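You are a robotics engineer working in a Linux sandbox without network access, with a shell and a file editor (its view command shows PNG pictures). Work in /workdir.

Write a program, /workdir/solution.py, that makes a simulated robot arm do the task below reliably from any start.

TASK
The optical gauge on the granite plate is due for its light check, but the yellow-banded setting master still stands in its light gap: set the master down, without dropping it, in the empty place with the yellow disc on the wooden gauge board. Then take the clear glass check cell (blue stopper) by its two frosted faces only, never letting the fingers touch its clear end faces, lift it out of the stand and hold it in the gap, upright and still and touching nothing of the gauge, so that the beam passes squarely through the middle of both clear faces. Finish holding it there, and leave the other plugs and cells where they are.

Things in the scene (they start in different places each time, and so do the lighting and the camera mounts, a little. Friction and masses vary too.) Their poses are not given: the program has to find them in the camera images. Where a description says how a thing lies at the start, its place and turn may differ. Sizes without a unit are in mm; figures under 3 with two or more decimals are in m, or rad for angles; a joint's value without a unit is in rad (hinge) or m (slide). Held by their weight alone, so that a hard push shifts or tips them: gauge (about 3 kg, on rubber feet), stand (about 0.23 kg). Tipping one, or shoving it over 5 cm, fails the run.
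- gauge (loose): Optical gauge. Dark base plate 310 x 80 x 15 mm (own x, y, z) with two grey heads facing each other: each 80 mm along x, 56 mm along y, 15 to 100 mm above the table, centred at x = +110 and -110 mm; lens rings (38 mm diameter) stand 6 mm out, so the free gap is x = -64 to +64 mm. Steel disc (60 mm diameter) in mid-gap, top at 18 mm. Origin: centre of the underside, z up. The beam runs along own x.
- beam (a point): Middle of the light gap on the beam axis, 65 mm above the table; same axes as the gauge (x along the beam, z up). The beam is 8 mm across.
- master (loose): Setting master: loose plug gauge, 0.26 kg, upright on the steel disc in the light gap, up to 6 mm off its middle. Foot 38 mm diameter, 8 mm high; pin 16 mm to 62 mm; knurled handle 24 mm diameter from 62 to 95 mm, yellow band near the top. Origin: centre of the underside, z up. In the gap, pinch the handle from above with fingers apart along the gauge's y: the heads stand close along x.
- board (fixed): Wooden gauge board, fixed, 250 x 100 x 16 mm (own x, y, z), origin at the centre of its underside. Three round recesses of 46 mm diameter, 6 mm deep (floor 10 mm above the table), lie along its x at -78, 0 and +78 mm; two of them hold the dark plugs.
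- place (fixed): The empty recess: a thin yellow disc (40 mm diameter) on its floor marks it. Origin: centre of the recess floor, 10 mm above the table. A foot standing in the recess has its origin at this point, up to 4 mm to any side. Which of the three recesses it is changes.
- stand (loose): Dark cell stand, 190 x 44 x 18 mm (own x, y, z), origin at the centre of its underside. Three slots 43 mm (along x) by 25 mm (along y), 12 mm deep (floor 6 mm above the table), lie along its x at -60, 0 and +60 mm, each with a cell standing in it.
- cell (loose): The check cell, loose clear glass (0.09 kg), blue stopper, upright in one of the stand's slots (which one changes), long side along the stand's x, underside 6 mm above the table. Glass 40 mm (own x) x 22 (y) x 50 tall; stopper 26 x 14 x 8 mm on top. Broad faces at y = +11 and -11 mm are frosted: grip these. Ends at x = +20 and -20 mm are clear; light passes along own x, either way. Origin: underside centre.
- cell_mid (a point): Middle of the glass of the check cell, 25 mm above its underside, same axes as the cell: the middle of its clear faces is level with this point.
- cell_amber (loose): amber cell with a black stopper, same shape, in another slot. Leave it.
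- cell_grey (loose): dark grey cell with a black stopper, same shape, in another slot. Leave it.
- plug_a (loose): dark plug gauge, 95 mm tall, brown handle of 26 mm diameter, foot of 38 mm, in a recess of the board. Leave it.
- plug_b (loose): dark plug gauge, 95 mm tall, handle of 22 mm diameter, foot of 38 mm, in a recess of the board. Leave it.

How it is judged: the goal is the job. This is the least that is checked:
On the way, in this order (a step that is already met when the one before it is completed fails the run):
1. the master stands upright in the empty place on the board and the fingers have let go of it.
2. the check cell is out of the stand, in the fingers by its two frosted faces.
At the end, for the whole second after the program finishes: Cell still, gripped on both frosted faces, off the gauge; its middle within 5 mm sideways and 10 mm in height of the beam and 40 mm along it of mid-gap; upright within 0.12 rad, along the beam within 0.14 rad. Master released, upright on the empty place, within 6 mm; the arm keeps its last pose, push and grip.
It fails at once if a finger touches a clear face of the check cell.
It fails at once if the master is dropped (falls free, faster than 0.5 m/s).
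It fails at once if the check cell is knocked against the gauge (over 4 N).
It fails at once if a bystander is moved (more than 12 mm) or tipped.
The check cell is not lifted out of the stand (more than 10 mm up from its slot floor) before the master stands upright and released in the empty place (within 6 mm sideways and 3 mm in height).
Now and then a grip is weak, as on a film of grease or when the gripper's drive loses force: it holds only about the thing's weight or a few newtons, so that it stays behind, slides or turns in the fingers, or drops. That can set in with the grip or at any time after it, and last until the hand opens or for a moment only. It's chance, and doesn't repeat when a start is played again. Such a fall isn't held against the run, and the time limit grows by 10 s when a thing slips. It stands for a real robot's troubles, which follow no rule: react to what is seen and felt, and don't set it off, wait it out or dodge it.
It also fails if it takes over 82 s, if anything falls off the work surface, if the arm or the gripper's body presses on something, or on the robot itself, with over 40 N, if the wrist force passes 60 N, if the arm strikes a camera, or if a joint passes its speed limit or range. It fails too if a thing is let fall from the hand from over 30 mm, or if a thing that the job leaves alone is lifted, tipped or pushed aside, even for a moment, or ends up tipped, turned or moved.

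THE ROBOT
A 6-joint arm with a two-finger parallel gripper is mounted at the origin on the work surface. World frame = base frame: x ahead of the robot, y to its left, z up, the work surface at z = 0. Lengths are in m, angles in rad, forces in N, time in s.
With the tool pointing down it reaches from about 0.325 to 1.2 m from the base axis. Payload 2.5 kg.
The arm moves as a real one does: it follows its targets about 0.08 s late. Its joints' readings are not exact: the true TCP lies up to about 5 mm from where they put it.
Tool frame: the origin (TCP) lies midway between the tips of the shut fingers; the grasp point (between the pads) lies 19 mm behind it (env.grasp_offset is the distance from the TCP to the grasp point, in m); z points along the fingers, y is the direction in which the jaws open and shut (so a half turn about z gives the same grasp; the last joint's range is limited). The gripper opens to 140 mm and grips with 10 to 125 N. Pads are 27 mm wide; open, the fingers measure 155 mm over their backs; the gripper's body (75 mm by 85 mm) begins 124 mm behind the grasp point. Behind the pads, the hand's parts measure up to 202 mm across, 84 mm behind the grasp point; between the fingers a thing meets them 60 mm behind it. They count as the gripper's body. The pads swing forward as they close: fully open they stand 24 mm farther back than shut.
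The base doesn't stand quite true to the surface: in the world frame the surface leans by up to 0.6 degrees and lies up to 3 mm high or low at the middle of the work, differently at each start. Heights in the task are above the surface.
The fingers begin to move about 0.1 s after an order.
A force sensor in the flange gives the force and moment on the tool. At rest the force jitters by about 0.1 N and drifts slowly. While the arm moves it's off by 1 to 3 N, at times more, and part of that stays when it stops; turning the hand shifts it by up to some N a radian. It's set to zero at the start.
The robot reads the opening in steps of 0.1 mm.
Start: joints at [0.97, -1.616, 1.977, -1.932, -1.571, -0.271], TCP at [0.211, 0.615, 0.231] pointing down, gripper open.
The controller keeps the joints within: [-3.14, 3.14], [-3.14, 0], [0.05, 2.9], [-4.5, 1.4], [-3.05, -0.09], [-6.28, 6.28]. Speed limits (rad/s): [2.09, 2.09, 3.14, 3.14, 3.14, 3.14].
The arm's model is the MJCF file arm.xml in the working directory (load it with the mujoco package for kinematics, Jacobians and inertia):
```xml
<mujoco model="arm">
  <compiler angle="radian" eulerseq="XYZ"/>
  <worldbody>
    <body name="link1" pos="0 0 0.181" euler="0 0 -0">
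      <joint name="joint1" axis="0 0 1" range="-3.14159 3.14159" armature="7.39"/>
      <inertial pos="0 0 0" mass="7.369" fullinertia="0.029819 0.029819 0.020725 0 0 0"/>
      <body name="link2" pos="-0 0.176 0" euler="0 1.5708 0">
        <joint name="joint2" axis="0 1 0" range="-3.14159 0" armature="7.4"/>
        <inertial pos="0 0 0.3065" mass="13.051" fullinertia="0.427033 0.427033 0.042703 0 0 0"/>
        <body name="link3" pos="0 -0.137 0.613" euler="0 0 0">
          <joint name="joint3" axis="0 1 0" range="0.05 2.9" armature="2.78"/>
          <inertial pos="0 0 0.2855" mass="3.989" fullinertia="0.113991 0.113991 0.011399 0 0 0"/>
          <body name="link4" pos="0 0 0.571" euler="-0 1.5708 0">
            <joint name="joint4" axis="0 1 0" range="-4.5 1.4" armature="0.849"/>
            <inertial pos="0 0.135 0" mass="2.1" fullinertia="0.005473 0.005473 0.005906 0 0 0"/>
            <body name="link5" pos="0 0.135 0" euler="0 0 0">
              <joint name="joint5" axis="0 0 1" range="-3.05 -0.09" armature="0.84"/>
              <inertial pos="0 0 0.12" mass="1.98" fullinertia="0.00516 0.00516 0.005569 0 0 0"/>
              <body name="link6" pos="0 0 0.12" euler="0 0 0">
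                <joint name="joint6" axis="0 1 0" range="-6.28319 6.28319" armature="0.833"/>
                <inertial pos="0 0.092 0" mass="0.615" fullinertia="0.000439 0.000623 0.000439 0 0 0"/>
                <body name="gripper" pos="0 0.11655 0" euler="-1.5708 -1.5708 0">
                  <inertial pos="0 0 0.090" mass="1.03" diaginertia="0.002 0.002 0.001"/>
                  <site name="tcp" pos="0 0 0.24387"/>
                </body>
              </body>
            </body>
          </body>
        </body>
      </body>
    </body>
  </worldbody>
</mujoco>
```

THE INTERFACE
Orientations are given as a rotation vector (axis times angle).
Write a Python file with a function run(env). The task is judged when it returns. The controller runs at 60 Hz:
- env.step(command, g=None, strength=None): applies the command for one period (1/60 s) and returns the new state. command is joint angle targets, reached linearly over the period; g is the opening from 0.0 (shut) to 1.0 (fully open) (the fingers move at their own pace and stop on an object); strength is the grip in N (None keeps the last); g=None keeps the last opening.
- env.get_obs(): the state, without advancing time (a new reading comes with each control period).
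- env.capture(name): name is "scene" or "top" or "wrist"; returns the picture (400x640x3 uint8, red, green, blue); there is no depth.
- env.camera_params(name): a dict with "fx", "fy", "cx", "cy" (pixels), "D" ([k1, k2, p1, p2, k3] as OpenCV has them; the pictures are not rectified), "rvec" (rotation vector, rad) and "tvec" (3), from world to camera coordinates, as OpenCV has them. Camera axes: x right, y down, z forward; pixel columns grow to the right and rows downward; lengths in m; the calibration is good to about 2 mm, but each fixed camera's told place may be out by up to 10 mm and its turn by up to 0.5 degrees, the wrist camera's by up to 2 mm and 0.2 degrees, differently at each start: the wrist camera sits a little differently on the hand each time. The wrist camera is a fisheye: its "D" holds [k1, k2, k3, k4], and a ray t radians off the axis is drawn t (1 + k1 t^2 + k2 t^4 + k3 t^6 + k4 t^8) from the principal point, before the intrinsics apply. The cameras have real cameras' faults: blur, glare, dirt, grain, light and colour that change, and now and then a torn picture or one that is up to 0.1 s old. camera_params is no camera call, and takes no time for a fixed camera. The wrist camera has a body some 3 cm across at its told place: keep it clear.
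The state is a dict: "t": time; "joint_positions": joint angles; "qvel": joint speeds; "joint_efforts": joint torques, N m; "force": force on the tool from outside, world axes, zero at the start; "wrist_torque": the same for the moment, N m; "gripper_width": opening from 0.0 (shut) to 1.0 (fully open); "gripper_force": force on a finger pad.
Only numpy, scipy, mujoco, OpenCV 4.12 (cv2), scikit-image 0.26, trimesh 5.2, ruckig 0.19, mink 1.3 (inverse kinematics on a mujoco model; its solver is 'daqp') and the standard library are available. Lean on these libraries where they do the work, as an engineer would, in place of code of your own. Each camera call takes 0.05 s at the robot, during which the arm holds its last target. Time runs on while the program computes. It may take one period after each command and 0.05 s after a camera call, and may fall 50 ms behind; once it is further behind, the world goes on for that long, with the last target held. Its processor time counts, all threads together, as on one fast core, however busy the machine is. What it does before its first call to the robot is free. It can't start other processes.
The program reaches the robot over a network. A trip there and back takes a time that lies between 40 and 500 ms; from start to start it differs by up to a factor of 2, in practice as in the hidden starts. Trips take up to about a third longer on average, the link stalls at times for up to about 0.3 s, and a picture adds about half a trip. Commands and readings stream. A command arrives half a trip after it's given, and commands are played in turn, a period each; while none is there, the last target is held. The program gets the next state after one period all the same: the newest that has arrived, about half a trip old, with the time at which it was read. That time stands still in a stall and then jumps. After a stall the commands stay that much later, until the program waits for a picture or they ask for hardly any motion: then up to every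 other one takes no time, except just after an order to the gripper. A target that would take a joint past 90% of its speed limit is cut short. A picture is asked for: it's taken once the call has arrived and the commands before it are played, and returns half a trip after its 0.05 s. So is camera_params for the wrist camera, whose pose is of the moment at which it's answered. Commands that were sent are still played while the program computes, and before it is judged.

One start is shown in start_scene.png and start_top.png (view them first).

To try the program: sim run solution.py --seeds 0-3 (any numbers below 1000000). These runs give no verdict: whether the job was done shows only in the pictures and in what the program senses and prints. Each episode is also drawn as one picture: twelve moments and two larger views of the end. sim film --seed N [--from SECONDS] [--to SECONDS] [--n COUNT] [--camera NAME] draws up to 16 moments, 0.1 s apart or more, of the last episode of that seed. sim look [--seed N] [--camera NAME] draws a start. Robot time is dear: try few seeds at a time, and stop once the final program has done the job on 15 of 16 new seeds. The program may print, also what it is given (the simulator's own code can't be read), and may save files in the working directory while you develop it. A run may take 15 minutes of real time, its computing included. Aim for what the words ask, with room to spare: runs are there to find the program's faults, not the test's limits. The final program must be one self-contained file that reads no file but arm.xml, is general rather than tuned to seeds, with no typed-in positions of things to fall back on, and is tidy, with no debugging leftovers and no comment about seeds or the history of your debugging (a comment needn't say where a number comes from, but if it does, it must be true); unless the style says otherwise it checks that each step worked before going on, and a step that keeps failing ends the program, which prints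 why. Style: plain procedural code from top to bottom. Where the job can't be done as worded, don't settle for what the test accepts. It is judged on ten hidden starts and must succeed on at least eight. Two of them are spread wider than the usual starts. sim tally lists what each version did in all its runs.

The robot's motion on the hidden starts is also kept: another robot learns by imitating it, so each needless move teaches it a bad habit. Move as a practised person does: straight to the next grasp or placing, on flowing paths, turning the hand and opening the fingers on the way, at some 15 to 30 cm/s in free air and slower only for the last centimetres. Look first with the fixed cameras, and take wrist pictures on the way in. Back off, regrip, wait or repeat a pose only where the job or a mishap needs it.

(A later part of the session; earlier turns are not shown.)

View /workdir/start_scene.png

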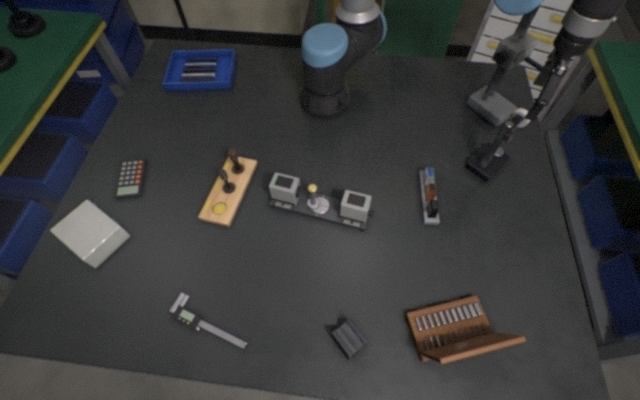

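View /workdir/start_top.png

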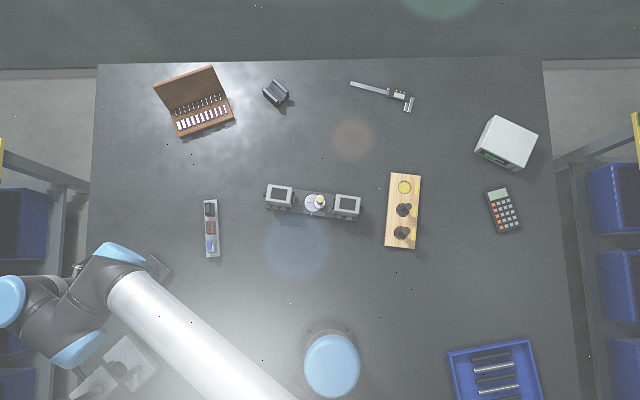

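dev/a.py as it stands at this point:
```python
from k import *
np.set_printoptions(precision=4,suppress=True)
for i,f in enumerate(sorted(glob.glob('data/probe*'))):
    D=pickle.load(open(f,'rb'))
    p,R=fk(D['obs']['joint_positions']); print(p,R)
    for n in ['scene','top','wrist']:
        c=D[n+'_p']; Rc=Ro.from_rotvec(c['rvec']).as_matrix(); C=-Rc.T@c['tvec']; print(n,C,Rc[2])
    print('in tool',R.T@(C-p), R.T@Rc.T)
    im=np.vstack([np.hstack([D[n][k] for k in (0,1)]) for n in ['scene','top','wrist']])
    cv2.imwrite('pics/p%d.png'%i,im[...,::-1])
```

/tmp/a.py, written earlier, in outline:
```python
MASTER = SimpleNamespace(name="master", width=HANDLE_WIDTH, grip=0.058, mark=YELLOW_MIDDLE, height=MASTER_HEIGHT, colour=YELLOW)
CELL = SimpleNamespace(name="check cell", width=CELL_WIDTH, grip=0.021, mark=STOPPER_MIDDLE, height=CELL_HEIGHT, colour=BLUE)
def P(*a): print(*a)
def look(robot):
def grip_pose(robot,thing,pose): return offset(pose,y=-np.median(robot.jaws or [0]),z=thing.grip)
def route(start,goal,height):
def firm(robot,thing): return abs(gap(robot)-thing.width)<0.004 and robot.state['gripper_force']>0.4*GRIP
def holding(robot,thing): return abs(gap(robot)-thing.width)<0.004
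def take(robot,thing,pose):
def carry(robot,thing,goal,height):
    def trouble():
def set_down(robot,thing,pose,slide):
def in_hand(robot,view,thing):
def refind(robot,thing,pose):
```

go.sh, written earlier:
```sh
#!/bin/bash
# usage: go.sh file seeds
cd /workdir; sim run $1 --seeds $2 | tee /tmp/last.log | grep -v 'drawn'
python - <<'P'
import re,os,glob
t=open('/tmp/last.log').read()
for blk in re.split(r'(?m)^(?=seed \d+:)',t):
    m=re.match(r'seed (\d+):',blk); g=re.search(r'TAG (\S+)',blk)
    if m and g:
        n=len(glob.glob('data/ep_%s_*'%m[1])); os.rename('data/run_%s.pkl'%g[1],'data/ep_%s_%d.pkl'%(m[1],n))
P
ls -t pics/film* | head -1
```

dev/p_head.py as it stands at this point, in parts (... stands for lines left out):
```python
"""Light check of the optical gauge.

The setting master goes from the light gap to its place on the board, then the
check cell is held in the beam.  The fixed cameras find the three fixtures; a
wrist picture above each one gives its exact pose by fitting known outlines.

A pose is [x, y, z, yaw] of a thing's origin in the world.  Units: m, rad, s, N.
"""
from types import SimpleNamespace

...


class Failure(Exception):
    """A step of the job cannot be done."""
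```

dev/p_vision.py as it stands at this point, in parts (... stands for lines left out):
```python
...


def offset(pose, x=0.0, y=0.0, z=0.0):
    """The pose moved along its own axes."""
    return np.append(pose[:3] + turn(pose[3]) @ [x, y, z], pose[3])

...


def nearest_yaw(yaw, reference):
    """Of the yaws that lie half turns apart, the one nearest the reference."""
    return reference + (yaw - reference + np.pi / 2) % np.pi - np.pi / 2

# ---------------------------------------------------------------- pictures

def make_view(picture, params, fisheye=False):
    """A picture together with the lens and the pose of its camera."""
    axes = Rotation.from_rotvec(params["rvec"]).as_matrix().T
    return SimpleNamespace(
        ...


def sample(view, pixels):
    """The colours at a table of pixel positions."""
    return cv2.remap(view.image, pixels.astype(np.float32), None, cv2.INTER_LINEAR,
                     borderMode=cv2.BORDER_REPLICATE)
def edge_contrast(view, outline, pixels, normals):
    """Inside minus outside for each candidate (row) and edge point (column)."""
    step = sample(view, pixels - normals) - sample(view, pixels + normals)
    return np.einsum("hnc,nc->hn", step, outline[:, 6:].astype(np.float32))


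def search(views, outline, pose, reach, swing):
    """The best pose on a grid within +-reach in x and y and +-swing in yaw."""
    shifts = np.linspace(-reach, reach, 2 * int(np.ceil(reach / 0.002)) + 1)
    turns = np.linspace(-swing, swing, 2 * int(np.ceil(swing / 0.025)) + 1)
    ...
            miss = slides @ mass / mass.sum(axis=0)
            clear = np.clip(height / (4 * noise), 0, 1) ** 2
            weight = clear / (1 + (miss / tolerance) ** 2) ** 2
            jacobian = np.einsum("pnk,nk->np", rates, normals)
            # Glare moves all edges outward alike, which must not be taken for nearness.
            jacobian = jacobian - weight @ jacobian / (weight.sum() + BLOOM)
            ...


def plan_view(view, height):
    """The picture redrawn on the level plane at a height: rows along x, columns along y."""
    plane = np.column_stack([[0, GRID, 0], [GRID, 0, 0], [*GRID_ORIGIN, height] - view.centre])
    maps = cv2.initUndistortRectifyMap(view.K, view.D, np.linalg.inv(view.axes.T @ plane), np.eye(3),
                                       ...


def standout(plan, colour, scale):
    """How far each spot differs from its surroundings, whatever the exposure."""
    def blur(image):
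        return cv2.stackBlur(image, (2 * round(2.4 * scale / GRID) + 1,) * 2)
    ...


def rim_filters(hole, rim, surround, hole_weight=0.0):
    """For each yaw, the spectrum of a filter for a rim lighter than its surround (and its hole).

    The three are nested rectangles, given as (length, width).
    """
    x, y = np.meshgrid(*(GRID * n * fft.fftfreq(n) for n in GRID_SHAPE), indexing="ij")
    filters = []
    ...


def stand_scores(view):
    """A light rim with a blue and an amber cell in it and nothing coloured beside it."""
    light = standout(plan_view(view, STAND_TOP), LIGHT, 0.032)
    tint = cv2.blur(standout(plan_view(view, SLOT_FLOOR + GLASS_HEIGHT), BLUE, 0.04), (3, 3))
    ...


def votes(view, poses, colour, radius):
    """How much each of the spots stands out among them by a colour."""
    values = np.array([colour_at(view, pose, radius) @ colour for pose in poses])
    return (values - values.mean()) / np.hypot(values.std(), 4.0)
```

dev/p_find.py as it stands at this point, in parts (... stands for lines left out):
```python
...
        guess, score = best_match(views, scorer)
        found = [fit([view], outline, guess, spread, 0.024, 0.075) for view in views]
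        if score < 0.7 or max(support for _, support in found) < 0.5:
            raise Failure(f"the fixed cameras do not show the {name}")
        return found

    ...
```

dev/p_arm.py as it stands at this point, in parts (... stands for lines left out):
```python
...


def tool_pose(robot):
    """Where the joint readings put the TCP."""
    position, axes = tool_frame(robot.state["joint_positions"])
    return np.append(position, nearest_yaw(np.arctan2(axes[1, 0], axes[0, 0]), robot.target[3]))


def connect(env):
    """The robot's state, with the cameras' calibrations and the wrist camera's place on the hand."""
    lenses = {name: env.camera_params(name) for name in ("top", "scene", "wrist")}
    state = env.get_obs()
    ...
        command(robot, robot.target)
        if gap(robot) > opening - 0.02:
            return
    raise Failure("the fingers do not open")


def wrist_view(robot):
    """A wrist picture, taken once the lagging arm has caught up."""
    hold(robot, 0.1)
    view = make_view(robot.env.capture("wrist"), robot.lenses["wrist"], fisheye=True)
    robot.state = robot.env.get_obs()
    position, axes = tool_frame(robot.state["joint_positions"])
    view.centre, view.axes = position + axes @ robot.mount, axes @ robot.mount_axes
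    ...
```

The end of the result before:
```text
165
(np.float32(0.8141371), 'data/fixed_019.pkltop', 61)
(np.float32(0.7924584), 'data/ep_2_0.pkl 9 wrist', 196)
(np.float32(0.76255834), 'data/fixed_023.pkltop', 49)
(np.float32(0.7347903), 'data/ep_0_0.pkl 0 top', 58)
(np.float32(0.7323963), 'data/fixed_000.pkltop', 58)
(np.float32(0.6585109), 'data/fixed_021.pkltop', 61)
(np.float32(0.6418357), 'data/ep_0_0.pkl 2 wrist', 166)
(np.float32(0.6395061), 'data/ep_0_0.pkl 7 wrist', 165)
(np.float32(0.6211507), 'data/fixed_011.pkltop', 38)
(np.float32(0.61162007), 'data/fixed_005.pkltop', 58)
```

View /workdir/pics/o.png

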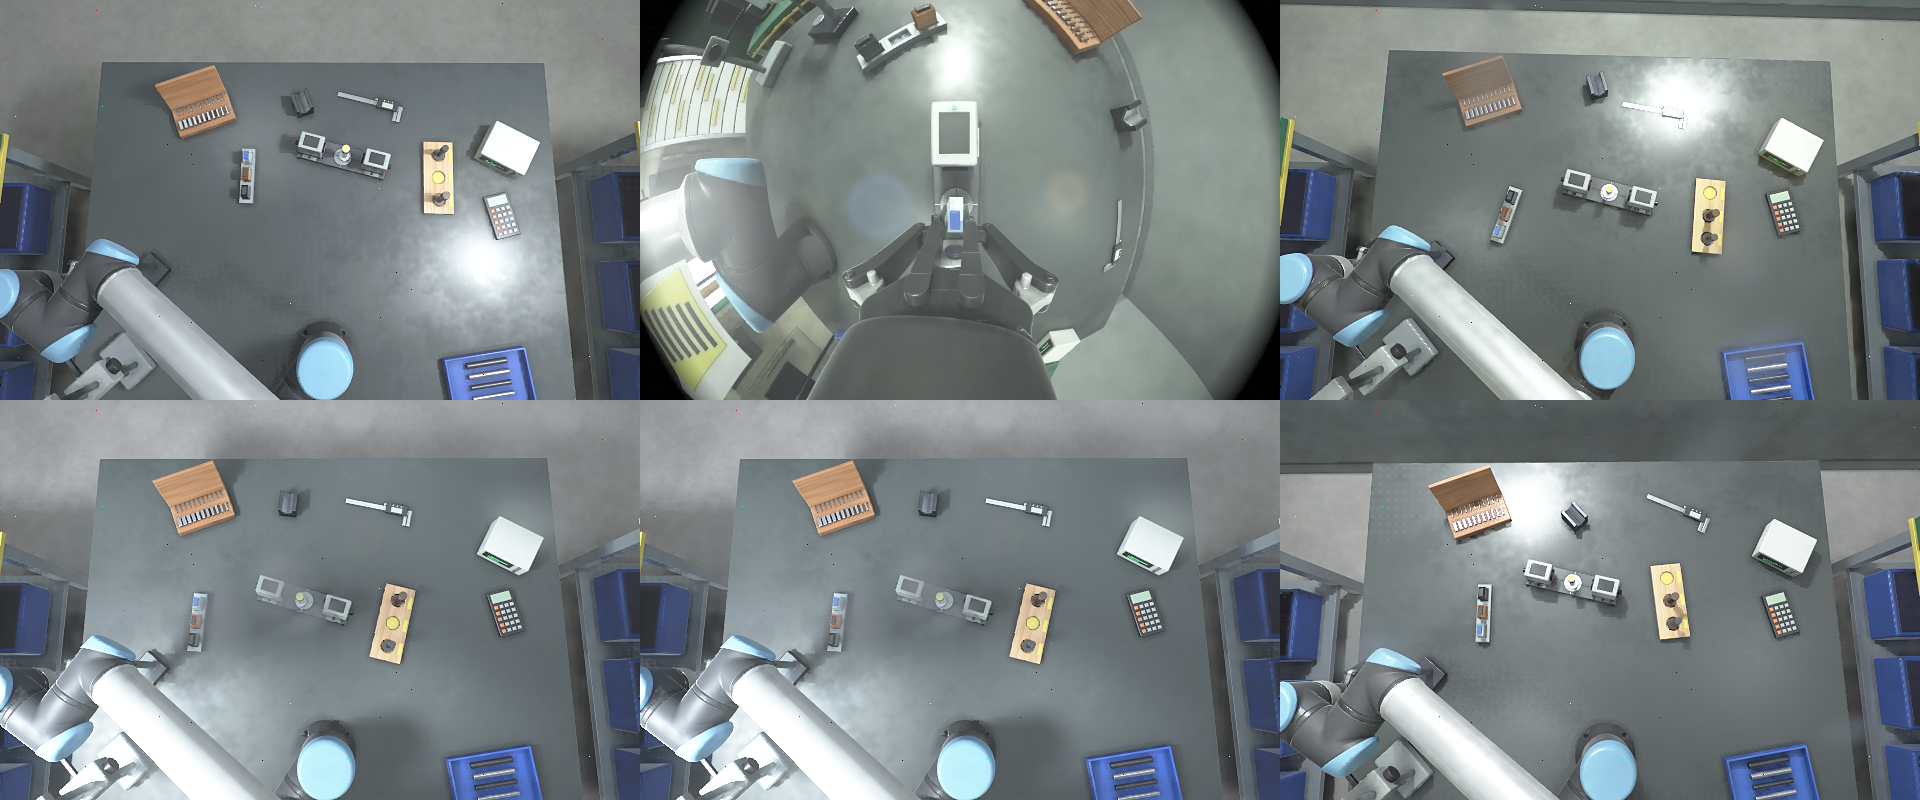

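```bash
cd /workdir; cat dev/p_{head,vision,find,arm}.py > dev/old_lib.py; cat > solution.py <<'E'
"""Light check of the optical gauge.

The setting master goes from the light gap to its place on the board, then the
check cell is held in the beam.  The fixed cameras find the three fixtures, and a
wrist picture from above each one gives its exact pose by fitting known outlines.

A pose is [x, y, z, yaw] of a thing's origin in the world.  Units: m, rad, s, N.
"""
from types import SimpleNamespace

import cv2
import mink
import mujoco
import numpy as np
from scipy import fft, ndimage
from scipy.spatial.transform import Rotation

cv2.setNumThreads(1)

# Colour contrasts, as weights on red, green and blue
LIGHT = np.array([1, 1, 1]) / 3
YELLOW = np.array([0.5, 0.5, -1])
YELLOW_ON_WOOD = np.array([-0.75, 1.5, -0.75])
BLUE = np.array([-1.0, 0, 1])

# The fixtures
HEAD_X, HEAD_TOP, DISC_TOP, BEAM_HEIGHT = 0.110, 0.100, 0.018, 0.065
BOARD_TOP, RECESS_FLOOR, RECESS_X = 0.016, 0.010, (-0.078, 0.0, 0.078)
STAND_TOP, SLOT_FLOOR, SLOT_X = 0.018, 0.006, (-0.060, 0.0, 0.060)

# The things to carry.  Above the underside: `grip` is the height of the fingertips
# when holding the thing, `mark` that of the middle of its yellow or blue top.
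MASTER = SimpleNamespace(name="master", width=0.024, height=0.095, grip=0.058, mark=0.091, colour=YELLOW)
CELL = SimpleNamespace(name="check cell", width=0.022, height=0.058, grip=0.021, mark=0.054, colour=BLUE)
CELL_MIDDLE = 0.025

# Motion
PERIOD = 1 / 60
FAST, VERTICAL, SLOW, CREEP = 0.28, 0.19, 0.08, 0.007
TURN_RATE = 1.2
CLEARANCE = 0.135  # height of a load's underside in transit: over the heads and the plugs
STROKE, OPENING, STRENGTH = 0.140, 0.056, 18.0
ATTEMPTS = 4


class Failure(Exception):
    """A step of the job cannot be done."""


# ---------------------------------------------------------------- poses

def turn(yaw):
    return Rotation.from_rotvec([0, 0, yaw]).as_matrix()


def offset(pose, x=0.0, y=0.0, z=0.0):
    """The pose moved along its own axes."""
    return np.append(pose[:3] + turn(pose[3]) @ [x, y, z], pose[3])


def at_height(pose, z):
    return np.array([pose[0], pose[1], z, pose[3]])


def relative(pose, point):
    """A point in the axes of the pose."""
    return turn(-pose[3]) @ (point[:3] - pose[:3])


def apart(a, b):
    """Horizontal distance."""
    return np.linalg.norm(a[:2] - b[:2])


def nearest_yaw(yaw, reference):
    """Of the yaws that lie half turns apart, the one nearest the reference."""
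    return reference + (yaw - reference + np.pi / 2) % np.pi - np.pi / 2


# ---------------------------------------------------------------- pictures

def make_view(picture, lens, fisheye=False):
    """A picture together with the lens and the pose of its camera."""
    axes = Rotation.from_rotvec(lens["rvec"]).as_matrix().T
    return SimpleNamespace(
        image=cv2.GaussianBlur(picture.astype(np.float32), (0, 0), 0.7),
        K=np.array([[lens["fx"], 0, lens["cx"]], [0, lens["fy"], lens["cy"]], [0, 0, 1]]),
        D=np.asarray(lens["D"], float), fisheye=fisheye, axes=axes, centre=-axes @ lens["tvec"])


def project(view, points):
    local = ((points - view.centre) @ view.axes).reshape(-1, 1, 3)
    model = cv2.fisheye if view.fisheye else cv2
    pixels = model.projectPoints(local, np.zeros(3), np.zeros(3), view.K, view.D)[0]
    return pixels.reshape(*points.shape[:-1], 2)


def sample(view, pixels):
    """The colours at a table of pixel positions."""
    return cv2.remap(view.image, pixels.astype(np.float32), None, cv2.INTER_LINEAR,
                     borderMode=cv2.BORDER_REPLICATE)


def level_patch(view, centre, half_size, count):
    """A square grid of points on the level plane around a centre, and their colours."""
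    x, y = np.meshgrid(*[np.linspace(-half_size, half_size, count)] * 2)
    points = centre[:3] + np.dstack([x, y, 0 * x])
    return points, sample(view, project(view, points))


def grain(view, point, colours):
    """The contrast that noise alone gives around a point, for each of the colours."""
    u, v = np.clip(project(view, point[:3]), 40, np.subtract(view.image.shape[1::-1], 40)).astype(int)
    steps = np.diff(view.image[v - 40:v + 40:4, u - 40:u + 40:2], axis=1).reshape(-1, 3)
    return np.hypot(1.5 * np.median(np.abs(steps @ colours), axis=0), 1.5)


def find_mark(view, thing, guess, reach, colour=None):
    """The pose of a standing thing from its coloured top, within reach of the guess,
    and the top's contrast as a multiple of the grain (zero if there is none)."""
    colour = thing.colour if colour is None else colour
    top, half_size, count = offset(guess, z=thing.mark), reach + 0.02, 131
    points, colours = level_patch(view, top, half_size, count)
    step = 2 * half_size / (count - 1)
    spots = ndimage.gaussian_filter(colours @ colour, 0.005 / step) \
        - ndimage.gaussian_filter(colours @ colour, 0.010 / step)
    spots *= (spots == ndimage.maximum_filter(spots, 3)) & (np.linalg.norm(points - top[:3], axis=2) < reach)
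    if spots.max() <= 0:
        return guess, 0.0
    best = points[np.unravel_index(np.argmax(spots), spots.shape)]
    return np.append(best[:2], guess[2:]), spots.max() / grain(view, top, colour)


# ---------------------------------------------------------------- outline fitting
# An outline has one row per edge point: its place (3), its outward normal (3)
# and the colour contrast (3) by which the inside differs from the outside.

def edge(start, end, normal, colour, count):
    share = (np.arange(count)[:, None] + 0.5) / count
    points = np.add(start, share * np.subtract(end, start))
    return np.hstack([points, np.tile([*normal, *colour], (count, 1))])


def rectangle(x, z, length, width, colour, along, across):
    a, b = length / 2, width / 2
    return np.vstack(
        [edge((x - a, s * b, z), (x + a, s * b, z), (0, s, 0), colour, along) for s in (-1, 1)]
        + [edge((x + s * a, -b, z), (x + s * a, b, z), (s, 0, 0), colour, across) for s in (-1, 1)])


def fingertips(width):
    """The fingers' backs and ends as the wrist camera sees them, about the TCP with z up."""
    side, inner, outer = 0.011, width / 2 + 0.002, width / 2 + 0.0072
    return np.vstack(
        [edge((side, s * outer, 0.003), (side, s * outer, 0.036), (0, s, 0), -LIGHT, 14) for s in (-1, 1)]
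        + [edge((side, s * inner, 0), (side, s * outer, 0), (1, 0, 0), -LIGHT, 4) for s in (-1, 1)])


# The gauge is known by the dark panel in the light top of each head.
PANELS = [rectangle(x, HEAD_TOP, 0.050, 0.036, -LIGHT, 10, 8) for x in (-HEAD_X, HEAD_X)]
GAUGE = np.vstack(PANELS)
BOARD = rectangle(0, BOARD_TOP, 0.250, 0.100, LIGHT, 30, 16)
STOPPER = rectangle(0, CELL.mark, 0.027, 0.014, BLUE, 8, 5)
# The check cell with the stand around it, for each slot that it may be in.
CELL_IN_STAND = [np.vstack([rectangle(-x, STAND_TOP - SLOT_FLOOR, 0.190, 0.044, LIGHT, 24, 12), STOPPER])
                 for x in SLOT_X]


def linearise(view, outline, pose):
    """The outline's pixels, its normals in the picture and d(pixel)/d(pose)."""
    step, rotation = 1e-4, turn(pose[3])
    lever = outline[:, :3] @ rotation.T
    nudges = [0 * lever, outline[:, 3:6] @ rotation.T, *(0 * lever + axis for axis in np.eye(3)),
              np.cross([0, 0, 1], lever)]
    pixels = project(view, pose[:3] + lever + step * np.array(nudges))
    rates = (pixels[1:] - pixels[0]) / step
    return pixels[0], rates[0] / np.linalg.norm(rates[0], axis=1, keepdims=True), rates[1:]


def edge_contrast(view, outline, pixels, normals):
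    """Inside minus outside, for each candidate (row) and edge point (column)."""
    step = sample(view, pixels - normals) - sample(view, pixels + normals)
    return np.einsum("hnc,nc->hn", step, outline[:, 6:].astype(np.float32))


def search(view, outline, pose, reach, swing):
    """The best pose on a grid within +-reach in x and y and +-swing in yaw."""
    shifts = np.linspace(-reach, reach, 2 * int(np.ceil(reach / 0.002)) + 1)
    turns = np.linspace(-swing, swing, 2 * min(int(np.ceil(swing / 0.025)), 5) + 1)
    changes = np.stack(np.meshgrid(shifts, shifts, [0.0], turns), -1).reshape(-1, 4)
    sparse = outline[::1 + len(outline) // 50]
    pixels, normals, rates = linearise(view, sparse, pose)
    moved = (pixels + np.tensordot(changes, rates, 1)).astype(np.float32)
    contrast = edge_contrast(view, sparse, moved, normals.astype(np.float32))
    return pose + changes[np.argmax(np.tanh(contrast / np.hypot(2 * contrast.std(), 3.0)).mean(axis=1))]


def fit(view, outline, guess, spread, reach, swing=0.0):
    """Fit an outline to the edges in a view; `spread` is the standard deviation of the guess.

    Returns the pose and its support: the share of the outline that lies on a clear edge.
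    """
    pose = search(view, outline, guess, reach, swing)
    noise = grain(view, pose, outline[:, 6:].T)
    prior = np.diag(1 / np.square(spread))
    slides = np.linspace(-3, 3, 25)[:, None]
    for tolerance in (1.5, 1.0, 0.7, 0.7, 0.7):
        pixels, normals, rates = linearise(view, outline, pose)
        contrast = edge_contrast(view, outline, pixels + slides[:, None] * normals, normals)
        peak = slides[np.argmax(contrast * np.exp(-0.1 * slides ** 2), axis=0), 0]
        near = np.abs(slides - peak) <= 1.0
        height = np.max(contrast * near, axis=0)
        mass = (np.clip(contrast - 0.7 * height, 0, None) + 1e-9) * near
        miss = np.sum(slides * mass, axis=0) / mass.sum(axis=0)
        clear = np.clip(height / (4 * noise), 0, 1) ** 2
        weight = 2 * clear / (1 + (miss / tolerance) ** 2) ** 2
        jacobian = np.einsum("pnk,nk->np", rates, normals)
        # Overexposure moves all edges outward alike, which must not be taken for nearness.
        bloom = np.outer(weight, weight) / (weight.sum() + 30)
        weighted = jacobian.T @ (np.diag(weight) - bloom)
        pose = pose + np.linalg.solve(prior + weighted @ jacobian, prior @ (guess - pose) + weighted @ miss)
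    return pose, np.mean(clear * (np.abs(miss) < 0.8))


def fit_best(view, outlines, *arguments):
    return max((fit(view, outline, *arguments) for outline in outlines), key=lambda found: found[1])


# ---------------------------------------------------------------- survey of the table

GRID, GRID_ORIGIN, GRID_SHAPE = 0.005, np.array([0.15, -0.75]), (180, 300)
YAWS = np.radians(np.arange(0, 180, 6))


def plan_view(view, height):
    """The picture redrawn on the level plane at a height: rows along x, columns along y."""
    plane = np.column_stack([[0, GRID, 0], [GRID, 0, 0], [*GRID_ORIGIN, height] - view.centre])
    maps = cv2.initUndistortRectifyMap(view.K, view.D, np.linalg.inv(view.axes.T @ plane), np.eye(3),
                                       GRID_SHAPE[::-1], cv2.CV_32FC1)
    return cv2.remap(view.image, *maps, cv2.INTER_LINEAR, borderMode=cv2.BORDER_REPLICATE)


def standout(plan, colour, scale):
    """How far each spot differs from its surroundings, whatever the exposure."""
    window = (2 * round(2.4 * scale / GRID) + 1,) * 2
    detail = plan @ colour.astype(np.float32)
    detail = detail - cv2.stackBlur(detail, window)
    energy = np.abs(cv2.stackBlur(detail * detail, window))
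    return detail / np.sqrt(energy + 4 * np.median(energy) + 1e-3)


def rim_filters(hole, rim, surround, hole_weight=0.0):
    """For each yaw, the spectrum of a filter for a rim lighter than its surround (and its hole).

    The three are nested rectangles, given as (length, width).
    """
    x, y = np.meshgrid(*(GRID * n * fft.fftfreq(n) for n in GRID_SHAPE), indexing="ij")
    filters = []
    for yaw in YAWS:
        u, v = x * np.cos(yaw) + y * np.sin(yaw), y * np.cos(yaw) - x * np.sin(yaw)
        small, medium, large = (np.clip((length / 2 - abs(u)) / GRID + 0.5, 0, 1)
                                * np.clip((width / 2 - abs(v)) / GRID + 0.5, 0, 1)
                                for length, width in (hole, rim, surround))
        inside, band, outside = (area / area.sum() for area in (small, medium - small, large - medium))
        filters.append(fft.rfft2(band - hole_weight * inside - (1 - hole_weight) * outside))
    return np.complex64(filters)


HEAD_FILTERS = rim_filters((0.050, 0.036), (0.078, 0.054), (0.098, 0.074), 0.5)
BOARD_FILTERS = rim_filters((0.220, 0.060), (0.250, 0.100), (0.280, 0.130))
STAND_FILTERS = rim_filters((0.170, 0.026), (0.190, 0.044), (0.210, 0.064))


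def filtered(image, filters):
    return fft.irfft2(fft.rfft2(image) * filters, GRID_SHAPE)


def shifted(image, yaw, distance):
    """The map of the values that lie a distance further along a direction."""
    dx, dy = distance / GRID * np.cos(yaw), distance / GRID * np.sin(yaw)
    return cv2.warpAffine(image, np.float32([[1, 0, -dy], [0, 1, -dx]]), image.shape[::-1])


def gauge_scores(view):
    """Two light frames, the heads' distance apart."""
    heads = filtered(standout(plan_view(view, HEAD_TOP), LIGHT, 0.024), HEAD_FILTERS)
    return [np.minimum(shifted(head, yaw, HEAD_X), shifted(head, yaw, -HEAD_X))
            for yaw, head in zip(YAWS, heads)]


def board_scores(view):
    """A light, warm rectangle."""
    plan = plan_view(view, BOARD_TOP)
    return filtered((standout(plan, -BLUE, 0.08) + standout(plan, LIGHT, 0.08)) / 2, BOARD_FILTERS)


def stand_scores(view):
    """A light rim with a blue and an amber cell in it and nothing coloured beside it."""
    rims = filtered(standout(plan_view(view, STAND_TOP), LIGHT, 0.032), STAND_FILTERS)
    tint = cv2.blur(standout(plan_view(view, SLOT_FLOOR + CELL.mark), BLUE, 0.04), (3, 3))
    colourful = cv2.blur(np.abs(tint), (7, 7))
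    scores = []
    for yaw, rim in zip(YAWS, rims):
        slots = np.array([shifted(tint, yaw, x) for x in SLOT_X])
        cells = np.minimum(slots.max(axis=0), -slots.min(axis=0))
        beside = np.maximum(*(shifted(colourful, yaw + np.pi / 2, y) for y in (-0.05, 0.05)))
        scores.append(rim + 0.5 * np.minimum(cells, 2) - beside)
    return scores


def best_match(views, scorer):
    """The pose on the table that scores best in all views, which may disagree by 2 cm or so."""
    slack = np.ones((7, 7), np.uint8)
    total = sum(np.array([cv2.dilate(score, slack) + 0.2 * score for score in scorer(view)]) for view in views)
    k, i, j = np.unravel_index(np.argmax(total), total.shape)
    return np.array([*(GRID_ORIGIN + GRID * np.array([i, j])), 0, YAWS[k]])


def votes(view, spots, colour, half_size):
    """How much each of the spots stands out among them by a colour."""
    values = np.array([np.mean(level_patch(view, spot, half_size, 5)[1] @ colour) for spot in spots])
    return (values - values.mean()) / np.hypot(values.std(), 4.0)


def survey(views):
    """The gauge, the board, its empty recess and the check cell, to about 1 cm.

    Also moves the views' cameras so that they agree on the gauge.
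    """
    def locate(name, outlines, guess):
        found = [fit_best(view, outlines, guess, [0.02, 0.02, 1e-4, 0.1], 0.024, 0.075) for view in views]
        poses, supports = map(np.array, zip(*found))
        if supports.max() < 0.55:
            raise Failure(f"the fixed cameras do not show the {name}")
        return np.average(poses, axis=0, weights=supports ** 4), found

    gauge, found = locate("gauge", [GAUGE], best_match(views, gauge_scores))
    for view, (seen, support) in zip(views, found):
        if support > 0.4:
            view.centre = view.centre + (gauge - seen)[:3]

    board, _ = locate("board", [BOARD], best_match(views, board_scores))
    recesses = [offset(board, x, z=RECESS_FLOOR) for x in RECESS_X]
    emptiness = sum(votes(view, recesses, YELLOW + LIGHT, 0.010) for view in views)

    stand = best_match(views, stand_scores)
    stoppers = [offset(stand, x, z=SLOT_FLOOR + CELL.mark) for x in SLOT_X]
    blueness = sum(votes(view, stoppers, BLUE, 0.006) for view in views)
    cell, _ = locate("check cell", CELL_IN_STAND, at_height(stoppers[np.argmax(blueness)], SLOT_FLOOR))
    return SimpleNamespace(gauge=gauge, board=board, recess=RECESS_X[np.argmax(emptiness)], cell=cell, views=views)


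# ---------------------------------------------------------------- the arm

MODEL = mujoco.MjModel.from_xml_path("arm.xml")
COMMANDED, MEASURED = mink.Configuration(MODEL), mink.Configuration(MODEL)
TCP_TASK = mink.FrameTask("tcp", "site", position_cost=1.0, orientation_cost=1.0)
POINTING_DOWN = np.diag([1.0, -1.0, -1.0])


def tool_frame(state):
    MEASURED.update(state["joint_positions"])
    frame = MEASURED.get_transform_frame_to_world("tcp", "site")
    return frame.translation(), frame.rotation().as_matrix()


def tool_pose(robot):
    """Where the joint readings put the TCP."""
    position, axes = tool_frame(robot.state)
    return np.append(position, nearest_yaw(np.arctan2(axes[1, 0], axes[0, 0]), robot.target[3]))


def connect(env):
    """The robot's state, with the cameras' calibrations and the wrist camera's place on the hand."""
    lenses = {name: env.camera_params(name) for name in ("top", "scene", "wrist")}
    state = env.get_obs()
    COMMANDED.update(state["joint_positions"])
    position, axes = tool_frame(state)
    camera_axes = Rotation.from_rotvec(lenses["wrist"]["rvec"]).as_matrix().T
    start = np.append(position, np.arctan2(axes[1, 0], axes[0, 0]))
    return SimpleNamespace(
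        env=env, state=state, lenses=lenses, target=start, last_held=start, jaw_readings=[],
        mount_axes=axes.T @ camera_axes, mount=axes.T @ (-camera_axes @ lenses["wrist"]["tvec"] - position))


def command(robot, pose, opening=None):
    """One control period with the tool pointing down at a pose."""
    TCP_TASK.set_target(mink.SE3.from_rotation_and_translation(
        mink.SO3.from_matrix(turn(pose[3]) @ POINTING_DOWN), pose[:3]))
    for _ in range(2):
        COMMANDED.integrate_inplace(mink.solve_ik(COMMANDED, [TCP_TASK], 1.0, "daqp", 1e-9), 1.0)
    robot.target = pose
    robot.state = robot.env.step(COMMANDED.q, None if opening is None else opening / STROKE, STRENGTH)


def hold(robot, seconds, opening=None):
    for _ in range(round(seconds / PERIOD)):
        command(robot, robot.target, opening)


def flowing_path(start, legs):
    """Poses, a period apart, along legs of (pose, speed), with corners and speed changes rounded."""
    poses, times = [start], [0.0]
    for pose, speed in legs:
        change = pose - poses[-1]
        times.append(times[-1] + max(np.linalg.norm(change[:3]) / speed, abs(change[3]) / TURN_RATE, 1e-3))
        poses.append(pose)
    clock = np.arange(-0.25, times[-1] + 0.28, PERIOD)
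    corners = np.column_stack([np.interp(clock, times, column) for column in np.transpose(poses)])
    window = np.hanning(35)
    return ndimage.convolve1d(corners, window / window.sum(), axis=0, mode="nearest")


def glide(robot, legs, opening=None, trouble=None):
    """Follow the legs, setting the opening half-way.  On trouble, brake and return False."""
    path = flowing_path(robot.target, legs)
    for i, pose in enumerate(path):
        stride = pose - robot.target
        command(robot, pose, opening if 2 * i >= len(path) else None)
        if trouble and trouble():
            for share in np.linspace(1, 0, 9)[1:]:
                command(robot, robot.target + share * stride)
            return False
    return True


def arch(start, goal, height):
    """Legs that rise straight out of a place, cross at a height and end at the goal."""
    legs, span = [], apart(start, goal)
    if span > 0.04 and start[2] < height - 0.03:
        legs.append((at_height(start, height - 0.03), VERTICAL))
    if span > 0.08:
        legs.append((at_height(start + 0.035 / span * (goal - start), height), FAST))
        if goal[2] < height:
            legs.append((at_height(goal - 0.04 / span * (goal - start), height), FAST))
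    return legs + [(goal, FAST if legs else VERTICAL)]


def gap(robot):
    return robot.state["gripper_width"] * STROKE


def holding(robot, thing):
    """Whether the thing is between the fingers; notes where that was last so."""
    held = abs(gap(robot) - thing.width) < 0.004
    if held:
        robot.last_held = tool_pose(robot)
    return held


def firm(robot, thing):
    return holding(robot, thing) and robot.state["gripper_force"] > 0.5 * STRENGTH


def pinch(robot, thing):
    """Close the fingers, softly over the last millimetres; True if they hold the thing firmly."""
    hold(robot, 0.12, thing.width + 0.005)
    for opening in np.linspace(thing.width + 0.005, thing.width - 0.004, 10):
        command(robot, robot.target, opening)
    deadline, since = robot.state["t"] + 1.0, None
    while robot.state["t"] < deadline:
        command(robot, robot.target, 0.0)
        since = (since or robot.state["t"]) if firm(robot, thing) else None
        if since and robot.state["t"] > since + 0.04:
            return True
    return False


def let_go(robot):
    deadline = robot.state["t"] + 2.0
    while gap(robot) < OPENING - 0.025:
        if robot.state["t"] > deadline:
            raise Failure("the fingers do not open")
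        command(robot, robot.target, OPENING)


# ---------------------------------------------------------------- looking

def fixed_view(robot, name):
    return make_view(robot.env.capture(name), robot.lenses[name])


def wrist_view(robot):
    """A wrist picture, taken once the lagging arm has caught up.

    Each also shows how far sideways the camera sees the middle of the jaws, its mounting error.
    """
    hold(robot, 0.1)
    view = make_view(robot.env.capture("wrist"), robot.lenses["wrist"], fisheye=True)
    robot.state = robot.env.get_obs()
    position, axes = tool_frame(robot.state)
    view.centre, view.axes = position + axes @ robot.mount, axes @ robot.mount_axes
    tool = tool_pose(robot)
    jaws, support = fit(view, fingertips(gap(robot)), tool, [0.002, 0.002, 1e-5, 1e-5], 0.004)
    if support > 0.45:
        robot.jaw_readings.append(relative(tool, jaws)[1])
    return view


def grip_pose(robot, thing, pose):
    """The TCP's pose for holding the thing at a pose that the wrist camera gave."""
    return offset(pose, y=-np.median(robot.jaw_readings or [0.0]), z=thing.grip)


def sight(robot, name, outlines, guess):
    """The exact pose of a fixture below the hand, and the view that gave it.

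    A bad picture is taken again, then from a little aside, out of the glare or dirt.
    """
    for sidestep in (0.0, 0.0, 0.03, -0.06):
        if sidestep:
            glide(robot, [(offset(robot.target, y=sidestep), VERTICAL)])
        view = wrist_view(robot)
        pose, support = fit_best(view, outlines, guess, [0.02, 0.02, 0.004, 0.05], 0.024, 0.025)
        if support > 0.45:
            return pose, view
    raise Failure(f"the wrist camera does not show the {name}")


def find_standing(view, thing, guess, reach):
    """The pose of a thing that stands within reach of the guess, or None."""
    if thing is CELL:
        pose, support = fit(view, STOPPER, guess, [0.02, 0.02, 1e-5, 0.3], reach, 0.4)
        return pose if support > 0.55 else None
    pose, contrast = find_mark(view, thing, guess, reach)
    return pose if contrast > 3.5 else None


def shift_in_hand(robot, view, thing):
    """How far towards the camera's side the held thing's top seems to have moved, or None if unseen.

    The camera looks at the fingers aslant, so sliding down shows this way as well as turning.
    """
    expected = offset(tool_pose(robot), z=-thing.grip)
    seen = find_standing(view, thing, expected, 0.014)
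    return None if seen is None else relative(expected, seen)[0]


def slide_in_hand(robot, thing, shift):
    """The slide down the fingers that would explain such a shift."""
    reserve = thing.height - thing.grip
    depth = -robot.mount[2] - reserve
    return np.clip((shift or 0.0) * depth / (robot.mount[0] - (shift or 0.0)), 0.0, reserve)


def find_again(robot, scene, thing, guess, untouched=False):
    """Look for a thing that has left the fingers near the guess, and end up above it.

    If it cannot be seen but was hardly moved (`untouched`), the guess stands.
    """
    def view_from_above(pose, back=0.0):
        height = max(scene.gauge[2] + CLEARANCE, pose[2] + thing.height + 0.045)
        glide(robot, arch(robot.target, at_height(offset(pose, x=-back), height), height + 0.01), OPENING)
        return wrist_view(robot)

    pose = find_standing(view_from_above(guess), thing, guess, 0.016)
    if pose is None and untouched:
        pose = guess
    if pose is None:
        # Seen from straight above, the top's place does not depend on its height.
        # The slanting view from the gripping pose then tells whether it stands.
        guess, contrast = find_mark(view_from_above(guess, robot.mount[0]), thing, guess, 0.09)
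        if contrast > 3.5:
            pose = find_standing(view_from_above(guess), thing, guess, 0.008)
    if pose is None:
        raise Failure(f"the {thing.name} has fallen over or is out of sight")
    return pose


# ---------------------------------------------------------------- handling

def pick_up(robot, thing, pose, goal, height):
    """Grip the thing at its pose and carry it to the goal; False if it does not get there."""
    grip = grip_pose(robot, thing, pose)
    glide(robot, [(offset(grip, z=thing.height - thing.grip + 0.008), VERTICAL),
                  (offset(grip, z=0.015), VERTICAL), (grip, SLOW)])
    robot.last_held = grip

    def trouble():
        barely_lifted = robot.target[2] < grip[2] + 0.012
        return not (firm(robot, thing) if barely_lifted else holding(robot, thing))

    for _ in range(ATTEMPTS):
        if pinch(robot, thing):
            if glide(robot, [(offset(grip, z=0.012), SLOW)] + arch(grip, goal, height), trouble=trouble):
                return True
        if not holding(robot, thing):
            if robot.target[2] < grip[2] + thing.height - thing.grip:
                let_go(robot)
            return False
        print(f"weak grip on the {thing.name}: gripping again")
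        glide(robot, [(grip, SLOW)])
        let_go(robot)
    raise Failure(f"the grip on the {thing.name} stays weak")


def set_down(robot, thing, pose, slide):
    """Lower the thing until its floor is felt and let go; False if it is lost on the way."""
    grip = grip_pose(robot, thing, pose)
    load = robot.state["force"][2]
    brink = offset(grip, z=slide + 0.005)
    legs = [(at_height(grip, (robot.target[2] + 2 * brink[2] + 0.04) / 3), VERTICAL),
            (offset(brink, z=0.015), VERTICAL), (brink, SLOW), (offset(grip, z=-0.006), CREEP)]
    for target in flowing_path(robot.target, legs):
        read_at = robot.state["t"]
        command(robot, target)
        creeping = tool_pose(robot)[2] < brink[2] + 0.004
        for _ in range(30):
            # Do not press on blindly while the link stalls.
            if not creeping or robot.state["t"] > read_at:
                break
            command(robot, target)
        if not holding(robot, thing):
            return False
        if robot.state["force"][2] > load + (4.0 if creeping else 12.0):
            break
    touch = tool_pose(robot)[2]
    for z in np.linspace(robot.target[2], np.clip(touch, robot.target[2], robot.target[2] + 0.003), 4):
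        command(robot, at_height(robot.target, z), OPENING)
    let_go(robot)
    return True


def recover(robot, scene, thing, origin, destination):
    """The pose of a thing that slipped out of the fingers between two places."""
    print(f"the {thing.name} slipped out of the fingers: looking for it")
    where = robot.last_held
    if apart(where, origin) < 0.025:
        return find_again(robot, scene, thing, origin, where[2] < origin[2] + thing.height + 0.015)
    if apart(where, destination) < 0.025:
        return find_again(robot, scene, thing, destination)
    return find_again(robot, scene, thing, at_height(where, scene.gauge[2]))


def stand_aside(robot, scene, thing, spot, slide):
    """Stand the held thing on a level spot, which rights it, and return its pose for a fresh grip."""
    height = scene.gauge[2] + CLEARANCE + thing.grip
    if (glide(robot, arch(robot.target, at_height(spot, height), height), trouble=lambda: not holding(robot, thing))
            and set_down(robot, thing, spot, slide)):
        return find_again(robot, scene, thing, spot, untouched=True)
    return recover(robot, scene, thing, offset(scene.gauge, z=DISC_TOP), spot)


def free_spot(scene):
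    """The plainer of the reachable spots of table on either side of the light gap."""
    spots = [offset(scene.gauge, y=y) for y in (-0.1, 0.1)]
    return min(spots, key=lambda spot: (np.linalg.norm(spot[:2]) < 0.35,
                                        level_patch(scene.views[0], spot, 0.04, 21)[1].std(axis=(0, 1)).sum()))


# ---------------------------------------------------------------- the job

def look_at_table(robot):
    for tries_left in reversed(range(ATTEMPTS)):
        try:
            return survey([fixed_view(robot, name) for name in ("top", "scene")])
        except Failure:
            if not tries_left:
                raise


def go_to_gauge(robot, scene):
    """Fly in over the gauge, measure it, and return the pose of the master."""
    start = robot.target
    scene.gauge[3] = nearest_yaw(scene.gauge[3], start[3])
    above = offset(scene.gauge, z=0.15)
    glide(robot, [(at_height(start + 0.25 * (above - start), max(start[2], 0.2) + 0.03), FAST),
                  (at_height(start + 0.85 * (above - start), 0.2), FAST), (above, FAST)], OPENING)
    gauge, view = sight(robot, "gauge", [GAUGE], scene.gauge)

    # The fixed cameras' error at the gauge holds nearly as well for the board and the stand.
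    error = (gauge - scene.gauge) * [1, 1, 1, 0]
    scene.gauge, scene.board, scene.cell = gauge, scene.board + error, scene.cell + error
    for fixed in scene.views:
        fixed.centre = fixed.centre + error[:3]

    poses, contrasts = map(np.array, zip(*(find_mark(v, MASTER, offset(gauge, z=DISC_TOP), 0.03)
                                           for v in [view] + scene.views)))
    if contrasts.max() < 2.5:
        raise Failure("the master is not seen in the light gap")
    weights = np.clip(contrasts / 8, 0, 1) ** 4 * [4, 1, 1]
    middle = poses[np.argmax(weights)]
    return np.average(poses, axis=0, weights=weights * [apart(pose, middle) < 0.006 for pose in poses])


def place_of(scene, board):
    """The floor of the empty recess, turned like the gauge so that the hand need not turn."""
    return np.append(offset(board, scene.recess, z=RECESS_FLOOR)[:3], scene.gauge[3])


def put_master_on_board(robot, scene, master):
    height = scene.gauge[2] + CLEARANCE + MASTER.grip
    for _ in range(ATTEMPTS):
        if pick_up(robot, MASTER, master, at_height(place_of(scene, scene.board), height), height + 0.005):
            scene.board, view = sight(robot, "board", [BOARD], scene.board)
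            shift = shift_in_hand(robot, view, MASTER)
            slide = slide_in_hand(robot, MASTER, shift) if shift and shift > 0.0015 else 0.0
            if holding(robot, MASTER) and set_down(robot, MASTER, place_of(scene, scene.board), slide):
                return
        master = recover(robot, scene, MASTER, master, place_of(scene, scene.board))
        if apart(master, place_of(scene, scene.board)) < 0.02:
            return
    raise Failure("the master keeps slipping")


def master_seen_in_place(robot, scene):
    """Whether a fixed camera shows the master's top right above the recess."""
    for name, earlier in zip(("top", "scene"), scene.views):
        view = fixed_view(robot, name)
        view.centre = earlier.centre
        board, support = fit(view, BOARD, scene.board, [0.01, 0.01, 1e-4, 0.02], 0.01)
        if support > 0.5 and find_mark(view, MASTER, place_of(scene, board), 0.006, YELLOW_ON_WOOD)[1] > 2.0:
            return True
    return False


def move_master(robot, scene, master):
    """Set the master in its place and go on to the stand, from where the result can be seen."""
    scene.cell[3] = nearest_yaw(scene.cell[3], scene.gauge[3])
    above_cell, height = offset(scene.cell, z=0.10), scene.gauge[2] + CLEARANCE + 0.015
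    for _ in range(ATTEMPTS):
        put_master_on_board(robot, scene, master)
        glide(robot, arch(robot.target, above_cell, height))
        if master_seen_in_place(robot, scene):
            return
        print("the master is not seen in its place: going back to it")
        place = place_of(scene, scene.board)
        master = find_again(robot, scene, MASTER, place)
        if apart(master, place) < 0.005:
            glide(robot, arch(robot.target, above_cell, height))
            return
        disc, carry_height = offset(scene.gauge, z=DISC_TOP), scene.gauge[2] + CLEARANCE + MASTER.grip
        if pick_up(robot, MASTER, master, at_height(disc, carry_height), carry_height):
            master = stand_aside(robot, scene, MASTER, disc, 0.0)
        else:
            master = recover(robot, scene, MASTER, master, disc)
    raise Failure("the master does not stand in its place")


def check_cell_in_hand(robot, scene):
    """Whether the cell sits in the fingers as it was gripped, and if not how far it may have slid."""
    for _ in range(2):
        view = wrist_view(robot)
        shift = shift_in_hand(robot, view, CELL)
        if shift is not None or not holding(robot, CELL):
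            break
    gauge, support = fit(view, PANELS[1], scene.gauge, [0.002, 0.002, 0.001, 0.002], 0.008)
    if support > 0.7 and abs(relative(scene.gauge, gauge)[1]) > 0.0025:
        scene.gauge = gauge
    good = firm(robot, CELL) and shift is not None and abs(shift) < 0.0025
    return good, slide_in_hand(robot, CELL, shift)


def hold_cell_in_beam(robot, scene):
    cell, _ = sight(robot, "stand", CELL_IN_STAND, scene.cell)
    above_gap = offset(scene.gauge, z=CLEARANCE + CELL.grip)
    for _ in range(ATTEMPTS):
        if pick_up(robot, CELL, cell, above_gap, above_gap[2]):
            good, slide = check_cell_in_hand(robot, scene)
            if good:
                final = grip_pose(robot, CELL, offset(scene.gauge, z=BEAM_HEIGHT - CELL_MIDDLE))
                glide(robot, [(offset(final, z=0.02), VERTICAL), (final, SLOW)],
                      trouble=lambda: not holding(robot, CELL))
                good, slide = check_cell_in_hand(robot, scene)
            if good:
                return
        if holding(robot, CELL):
            print("the check cell is loose or has moved in the fingers: setting it down to grip it again")
            cell = stand_aside(robot, scene, CELL, free_spot(scene), slide)
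        else:
            cell = recover(robot, scene, CELL, cell, offset(scene.gauge, z=DISC_TOP))
    raise Failure("the check cell keeps slipping")


def run(env):
    try:
        robot = connect(env)
        scene = look_at_table(robot)
        master = go_to_gauge(robot, scene)
        move_master(robot, scene, master)
        hold_cell_in_beam(robot, scene)
        print("done: the master is in its place and the check cell is in the beam")
    except Failure as failure:
        print(f"stopped: {failure}")
E
cat > dev/spy.py <<'E'


np.set_printoptions(precision=1,suppress=True,linewidth=200)
_R={}
def _spy(name,show):
    f=globals()[name]
    def w(*a,**k):
        r=f(*a,**k); s=show(r,*a,**k)
        if s is not None: print('  %.1f'%_R['r'].state['t'] if 'r' in _R else '',name,s)
        return r
    globals()[name]=w
_spy('connect',lambda r,env:_R.update(r=r))
def _fb(r,view,ol,guess,*a): _R['q']=r[1]
_spy('fit_best',_fb)
_spy('sight',lambda r,robot,name,ol,guess:(robot.env.note(name,r[0]),'%s %s q%.2f'%(name,1e3*(r[0]-guess),_R['q']))[1])
_spy('find_mark',lambda r,view,thing,guess,*a:'%s %s %s c%.1f'%(thing.name,'wrist' if view.fisheye else 'fixed',1e3*relative(guess,r[0])[:2],r[1]))
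_spy('shift_in_hand',lambda r,robot,view,thing:None if thing is MASTER else '%s'%(r and round(r*1e3,1)))
_spy('pinch',lambda r,robot,thing:None if r else 'FAILED')
_spy('find_again',lambda r,robot,scene,thing,guess,*a,**k:1e3*(r-guess))
_spy('set_down',lambda r,robot,thing,pose,slide:'%s slide %.1f touch %.1f'%(r,slide*1e3,1e3*(robot.target[2]-pose[2]-thing.grip)))
_f0=fit
def fit(view,outline,guess,*a):
    r=_f0(view,outline,guess,*a)
    if outline is PANELS[1]:
        tool=tool_pose(_R['r']); c,q=_f0(view,STOPPER,offset(tool,z=-CELL.grip),[.02,.02,1e-5,.3],.014,.4)
        print('    head',1e3*relative(guess,r[0]),'q%.2f'%r[1],'cell mid vs beam',1e3*relative(offset(r[0],z=.04),c),'yaw %.3f q%.2f'%(c[3]-r[0][3],q))
    return r
E
cat > dev/mk.sh <<'E'
cd /workdir; cat solution.py dev/spy.py $1 dev/rec.py > dev/cur.py
E
bash dev/mk.sh; dev/go.sh dev/cur.py 0; dev/go.sh dev/cur.py 12-14
```

```text
seed 0: ran (20.79 s, 0.28 s of it while the program computed)
  peaks (forces smoothed over 0.04 s; joint_speed as a share of its limit): {'wrist_N': 4.15, 'joint_speed': 0.53}
  printed:
      3.9 sight gauge [-1.  -1.9  1.  -2.6] q0.98
      3.9 find_mark master wrist [6.  6.7] c0.7
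      3.9 find_mark master fixed [8.7 5.9] c17.6
      3.9 find_mark master fixed [8.  8.1] c8.8
      8.1 sight board [ 0.9  3.4 -0.6  2.5] q0.93
      8.1 find_mark master wrist [-4.3  5.2] c6.2
      9.8 set_down True slide 0.0 touch 3.0
      13.1 find_mark master fixed [0.4 0.1] c12.6
      13.6 sight stand [-0.9 -4.1  3.1 -4.2] q0.50
      17.9 shift_in_hand 0.5
        head [-0.1  0.2 -0.3] q0.99 cell mid vs beam [ 0.5 -0.2 95.2] yaw -0.010 q1.00
      19.4 shift_in_hand 0.8
        head [ 0.1 -0.3 -0.3] q0.82 cell mid vs beam [0.7 0.8 0.2] yaw -0.015 q1.00
    done: the master is in its place and the check cell is in the beam
    TAG 22462836_223376
1 run
pics/film_45_0.png
seed 12: ran (21.77 s, 0.27 s of it while the program computed)
  peaks (forces smoothed over 0.04 s; joint_speed as a share of its limit): {'wrist_N': 23.5, 'joint_speed': 0.46}
  printed:
      4.0 sight gauge [-7.8 -2.6  0.5 -2.2] q0.89
      4.0 find_mark master wrist [-14.8  -4.6] c16.5
      4.0 find_mark master fixed [-13.7  -5.9] c11.9
      4.0 find_mark master fixed [-14.3  -2.9] c11.6
      8.3 sight board [ 0.4  1.5  0.4 -3. ] q0.87
      8.3 find_mark master wrist [-0.2  1. ] c13.2
      10.5 set_down True slide 0.0 touch 0.8
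      13.8 find_mark master fixed [0.6 0.9] c3.0
      14.5 sight stand [-0.5 -0.  -0.9 -8. ] q0.95
      18.8 shift_in_hand -0.0
        head [-0.1  0.1 -0.1] q1.00 cell mid vs beam [-0.   0.7 95. ] yaw -0.001 q1.00
      20.4 shift_in_hand 0.0
        head [ 0.1 -0.3 -0.1] q1.00 cell mid vs beam [-0.1  0.1 -0. ] yaw 0.005 q1.00
    done: the master is in its place and the check cell is in the beam
    TAG 23298149_223400
seed 13: ran (24.51 s, 0.35 s of it while the program computed)
  peaks (forces smoothed over 0.04 s; joint_speed as a share of its limit): {'wrist_N': 21.8, 'joint_speed': 0.45}
  printed:
      4.4 sight gauge [-6.6 -3.6 -1.9 -5.5] q0.98
      4.4 find_mark master wrist [-4.4  3.2] c12.2
      4.4 find_mark master fixed [-2.6  1.9] c6.5
      4.4 find_mark master fixed [-3.1  5. ] c14.3
      8.9 sight board [ 0.1  1.6 -1.3 -5.5] q0.87
      8.9 find_mark master wrist [-1.  -0.2] c17.2
      11.0 set_down True slide 0.0 touch 1.2
      14.3 find_mark master fixed [ 0.5 -0.3] c2.2
      15.2 sight stand [ -0.4  -4.2   2.8 -10.3] q0.94
    weak grip on the check cell: gripping again
      21.4 shift_in_hand 0.4
        head [-0.1 -0.1 -0.1] q1.00 cell mid vs beam [ 0.4 -0.5 95. ] yaw 0.045 q1.00
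      23.1 shift_in_hand 0.4
        head [-0.  -0.1 -0. ] q1.00 cell mid vs beam [ 0.4  0.2 -0.1] yaw 0.036 q1.00
    done: the master is in its place and the check cell is in the beam
    TAG 39885613_223404
seed 14: ran (22.63 s, 0.32 s of it while the program computed)
  peaks (forces smoothed over 0.04 s; joint_speed as a share of its limit): {'wrist_N': 17.5, 'joint_speed': 0.37}
  printed:
      4.4 sight gauge [ -2.9  -7.9  -1.7 -11.9] q0.93
      4.4 find_mark master wrist [0. 0.] c19.2
      4.4 find_mark master fixed [0.9 0.6] c11.9
      4.4 find_mark master fixed [0.3 1.5] c10.2
      8.7 sight board [-2.8  2.5  0.4 -9.6] q0.84
      8.7 find_mark master wrist [-1.3  1.3] c7.0
      10.8 set_down True slide 0.0 touch 0.4
      14.2 find_mark master fixed [0.6 0.7] c4.6
      14.8 sight stand [  2.4  -1.7  -2.  -12.5] q0.84
      19.6 shift_in_hand -0.9
        head [-0.  -0.1 -0. ] q1.00 cell mid vs beam [-0.9  0.7 94.9] yaw 0.005 q1.00
      21.3 shift_in_hand -1.0
        head [-0.3 -0.6  0.2] q1.00 cell mid vs beam [-0.7  1.  -0.3] yaw -0.004 q1.00
    done: the master is in its place and the check cell is in the beam
    TAG 13914194_223401
3 run
pics/film_48_14.png
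```

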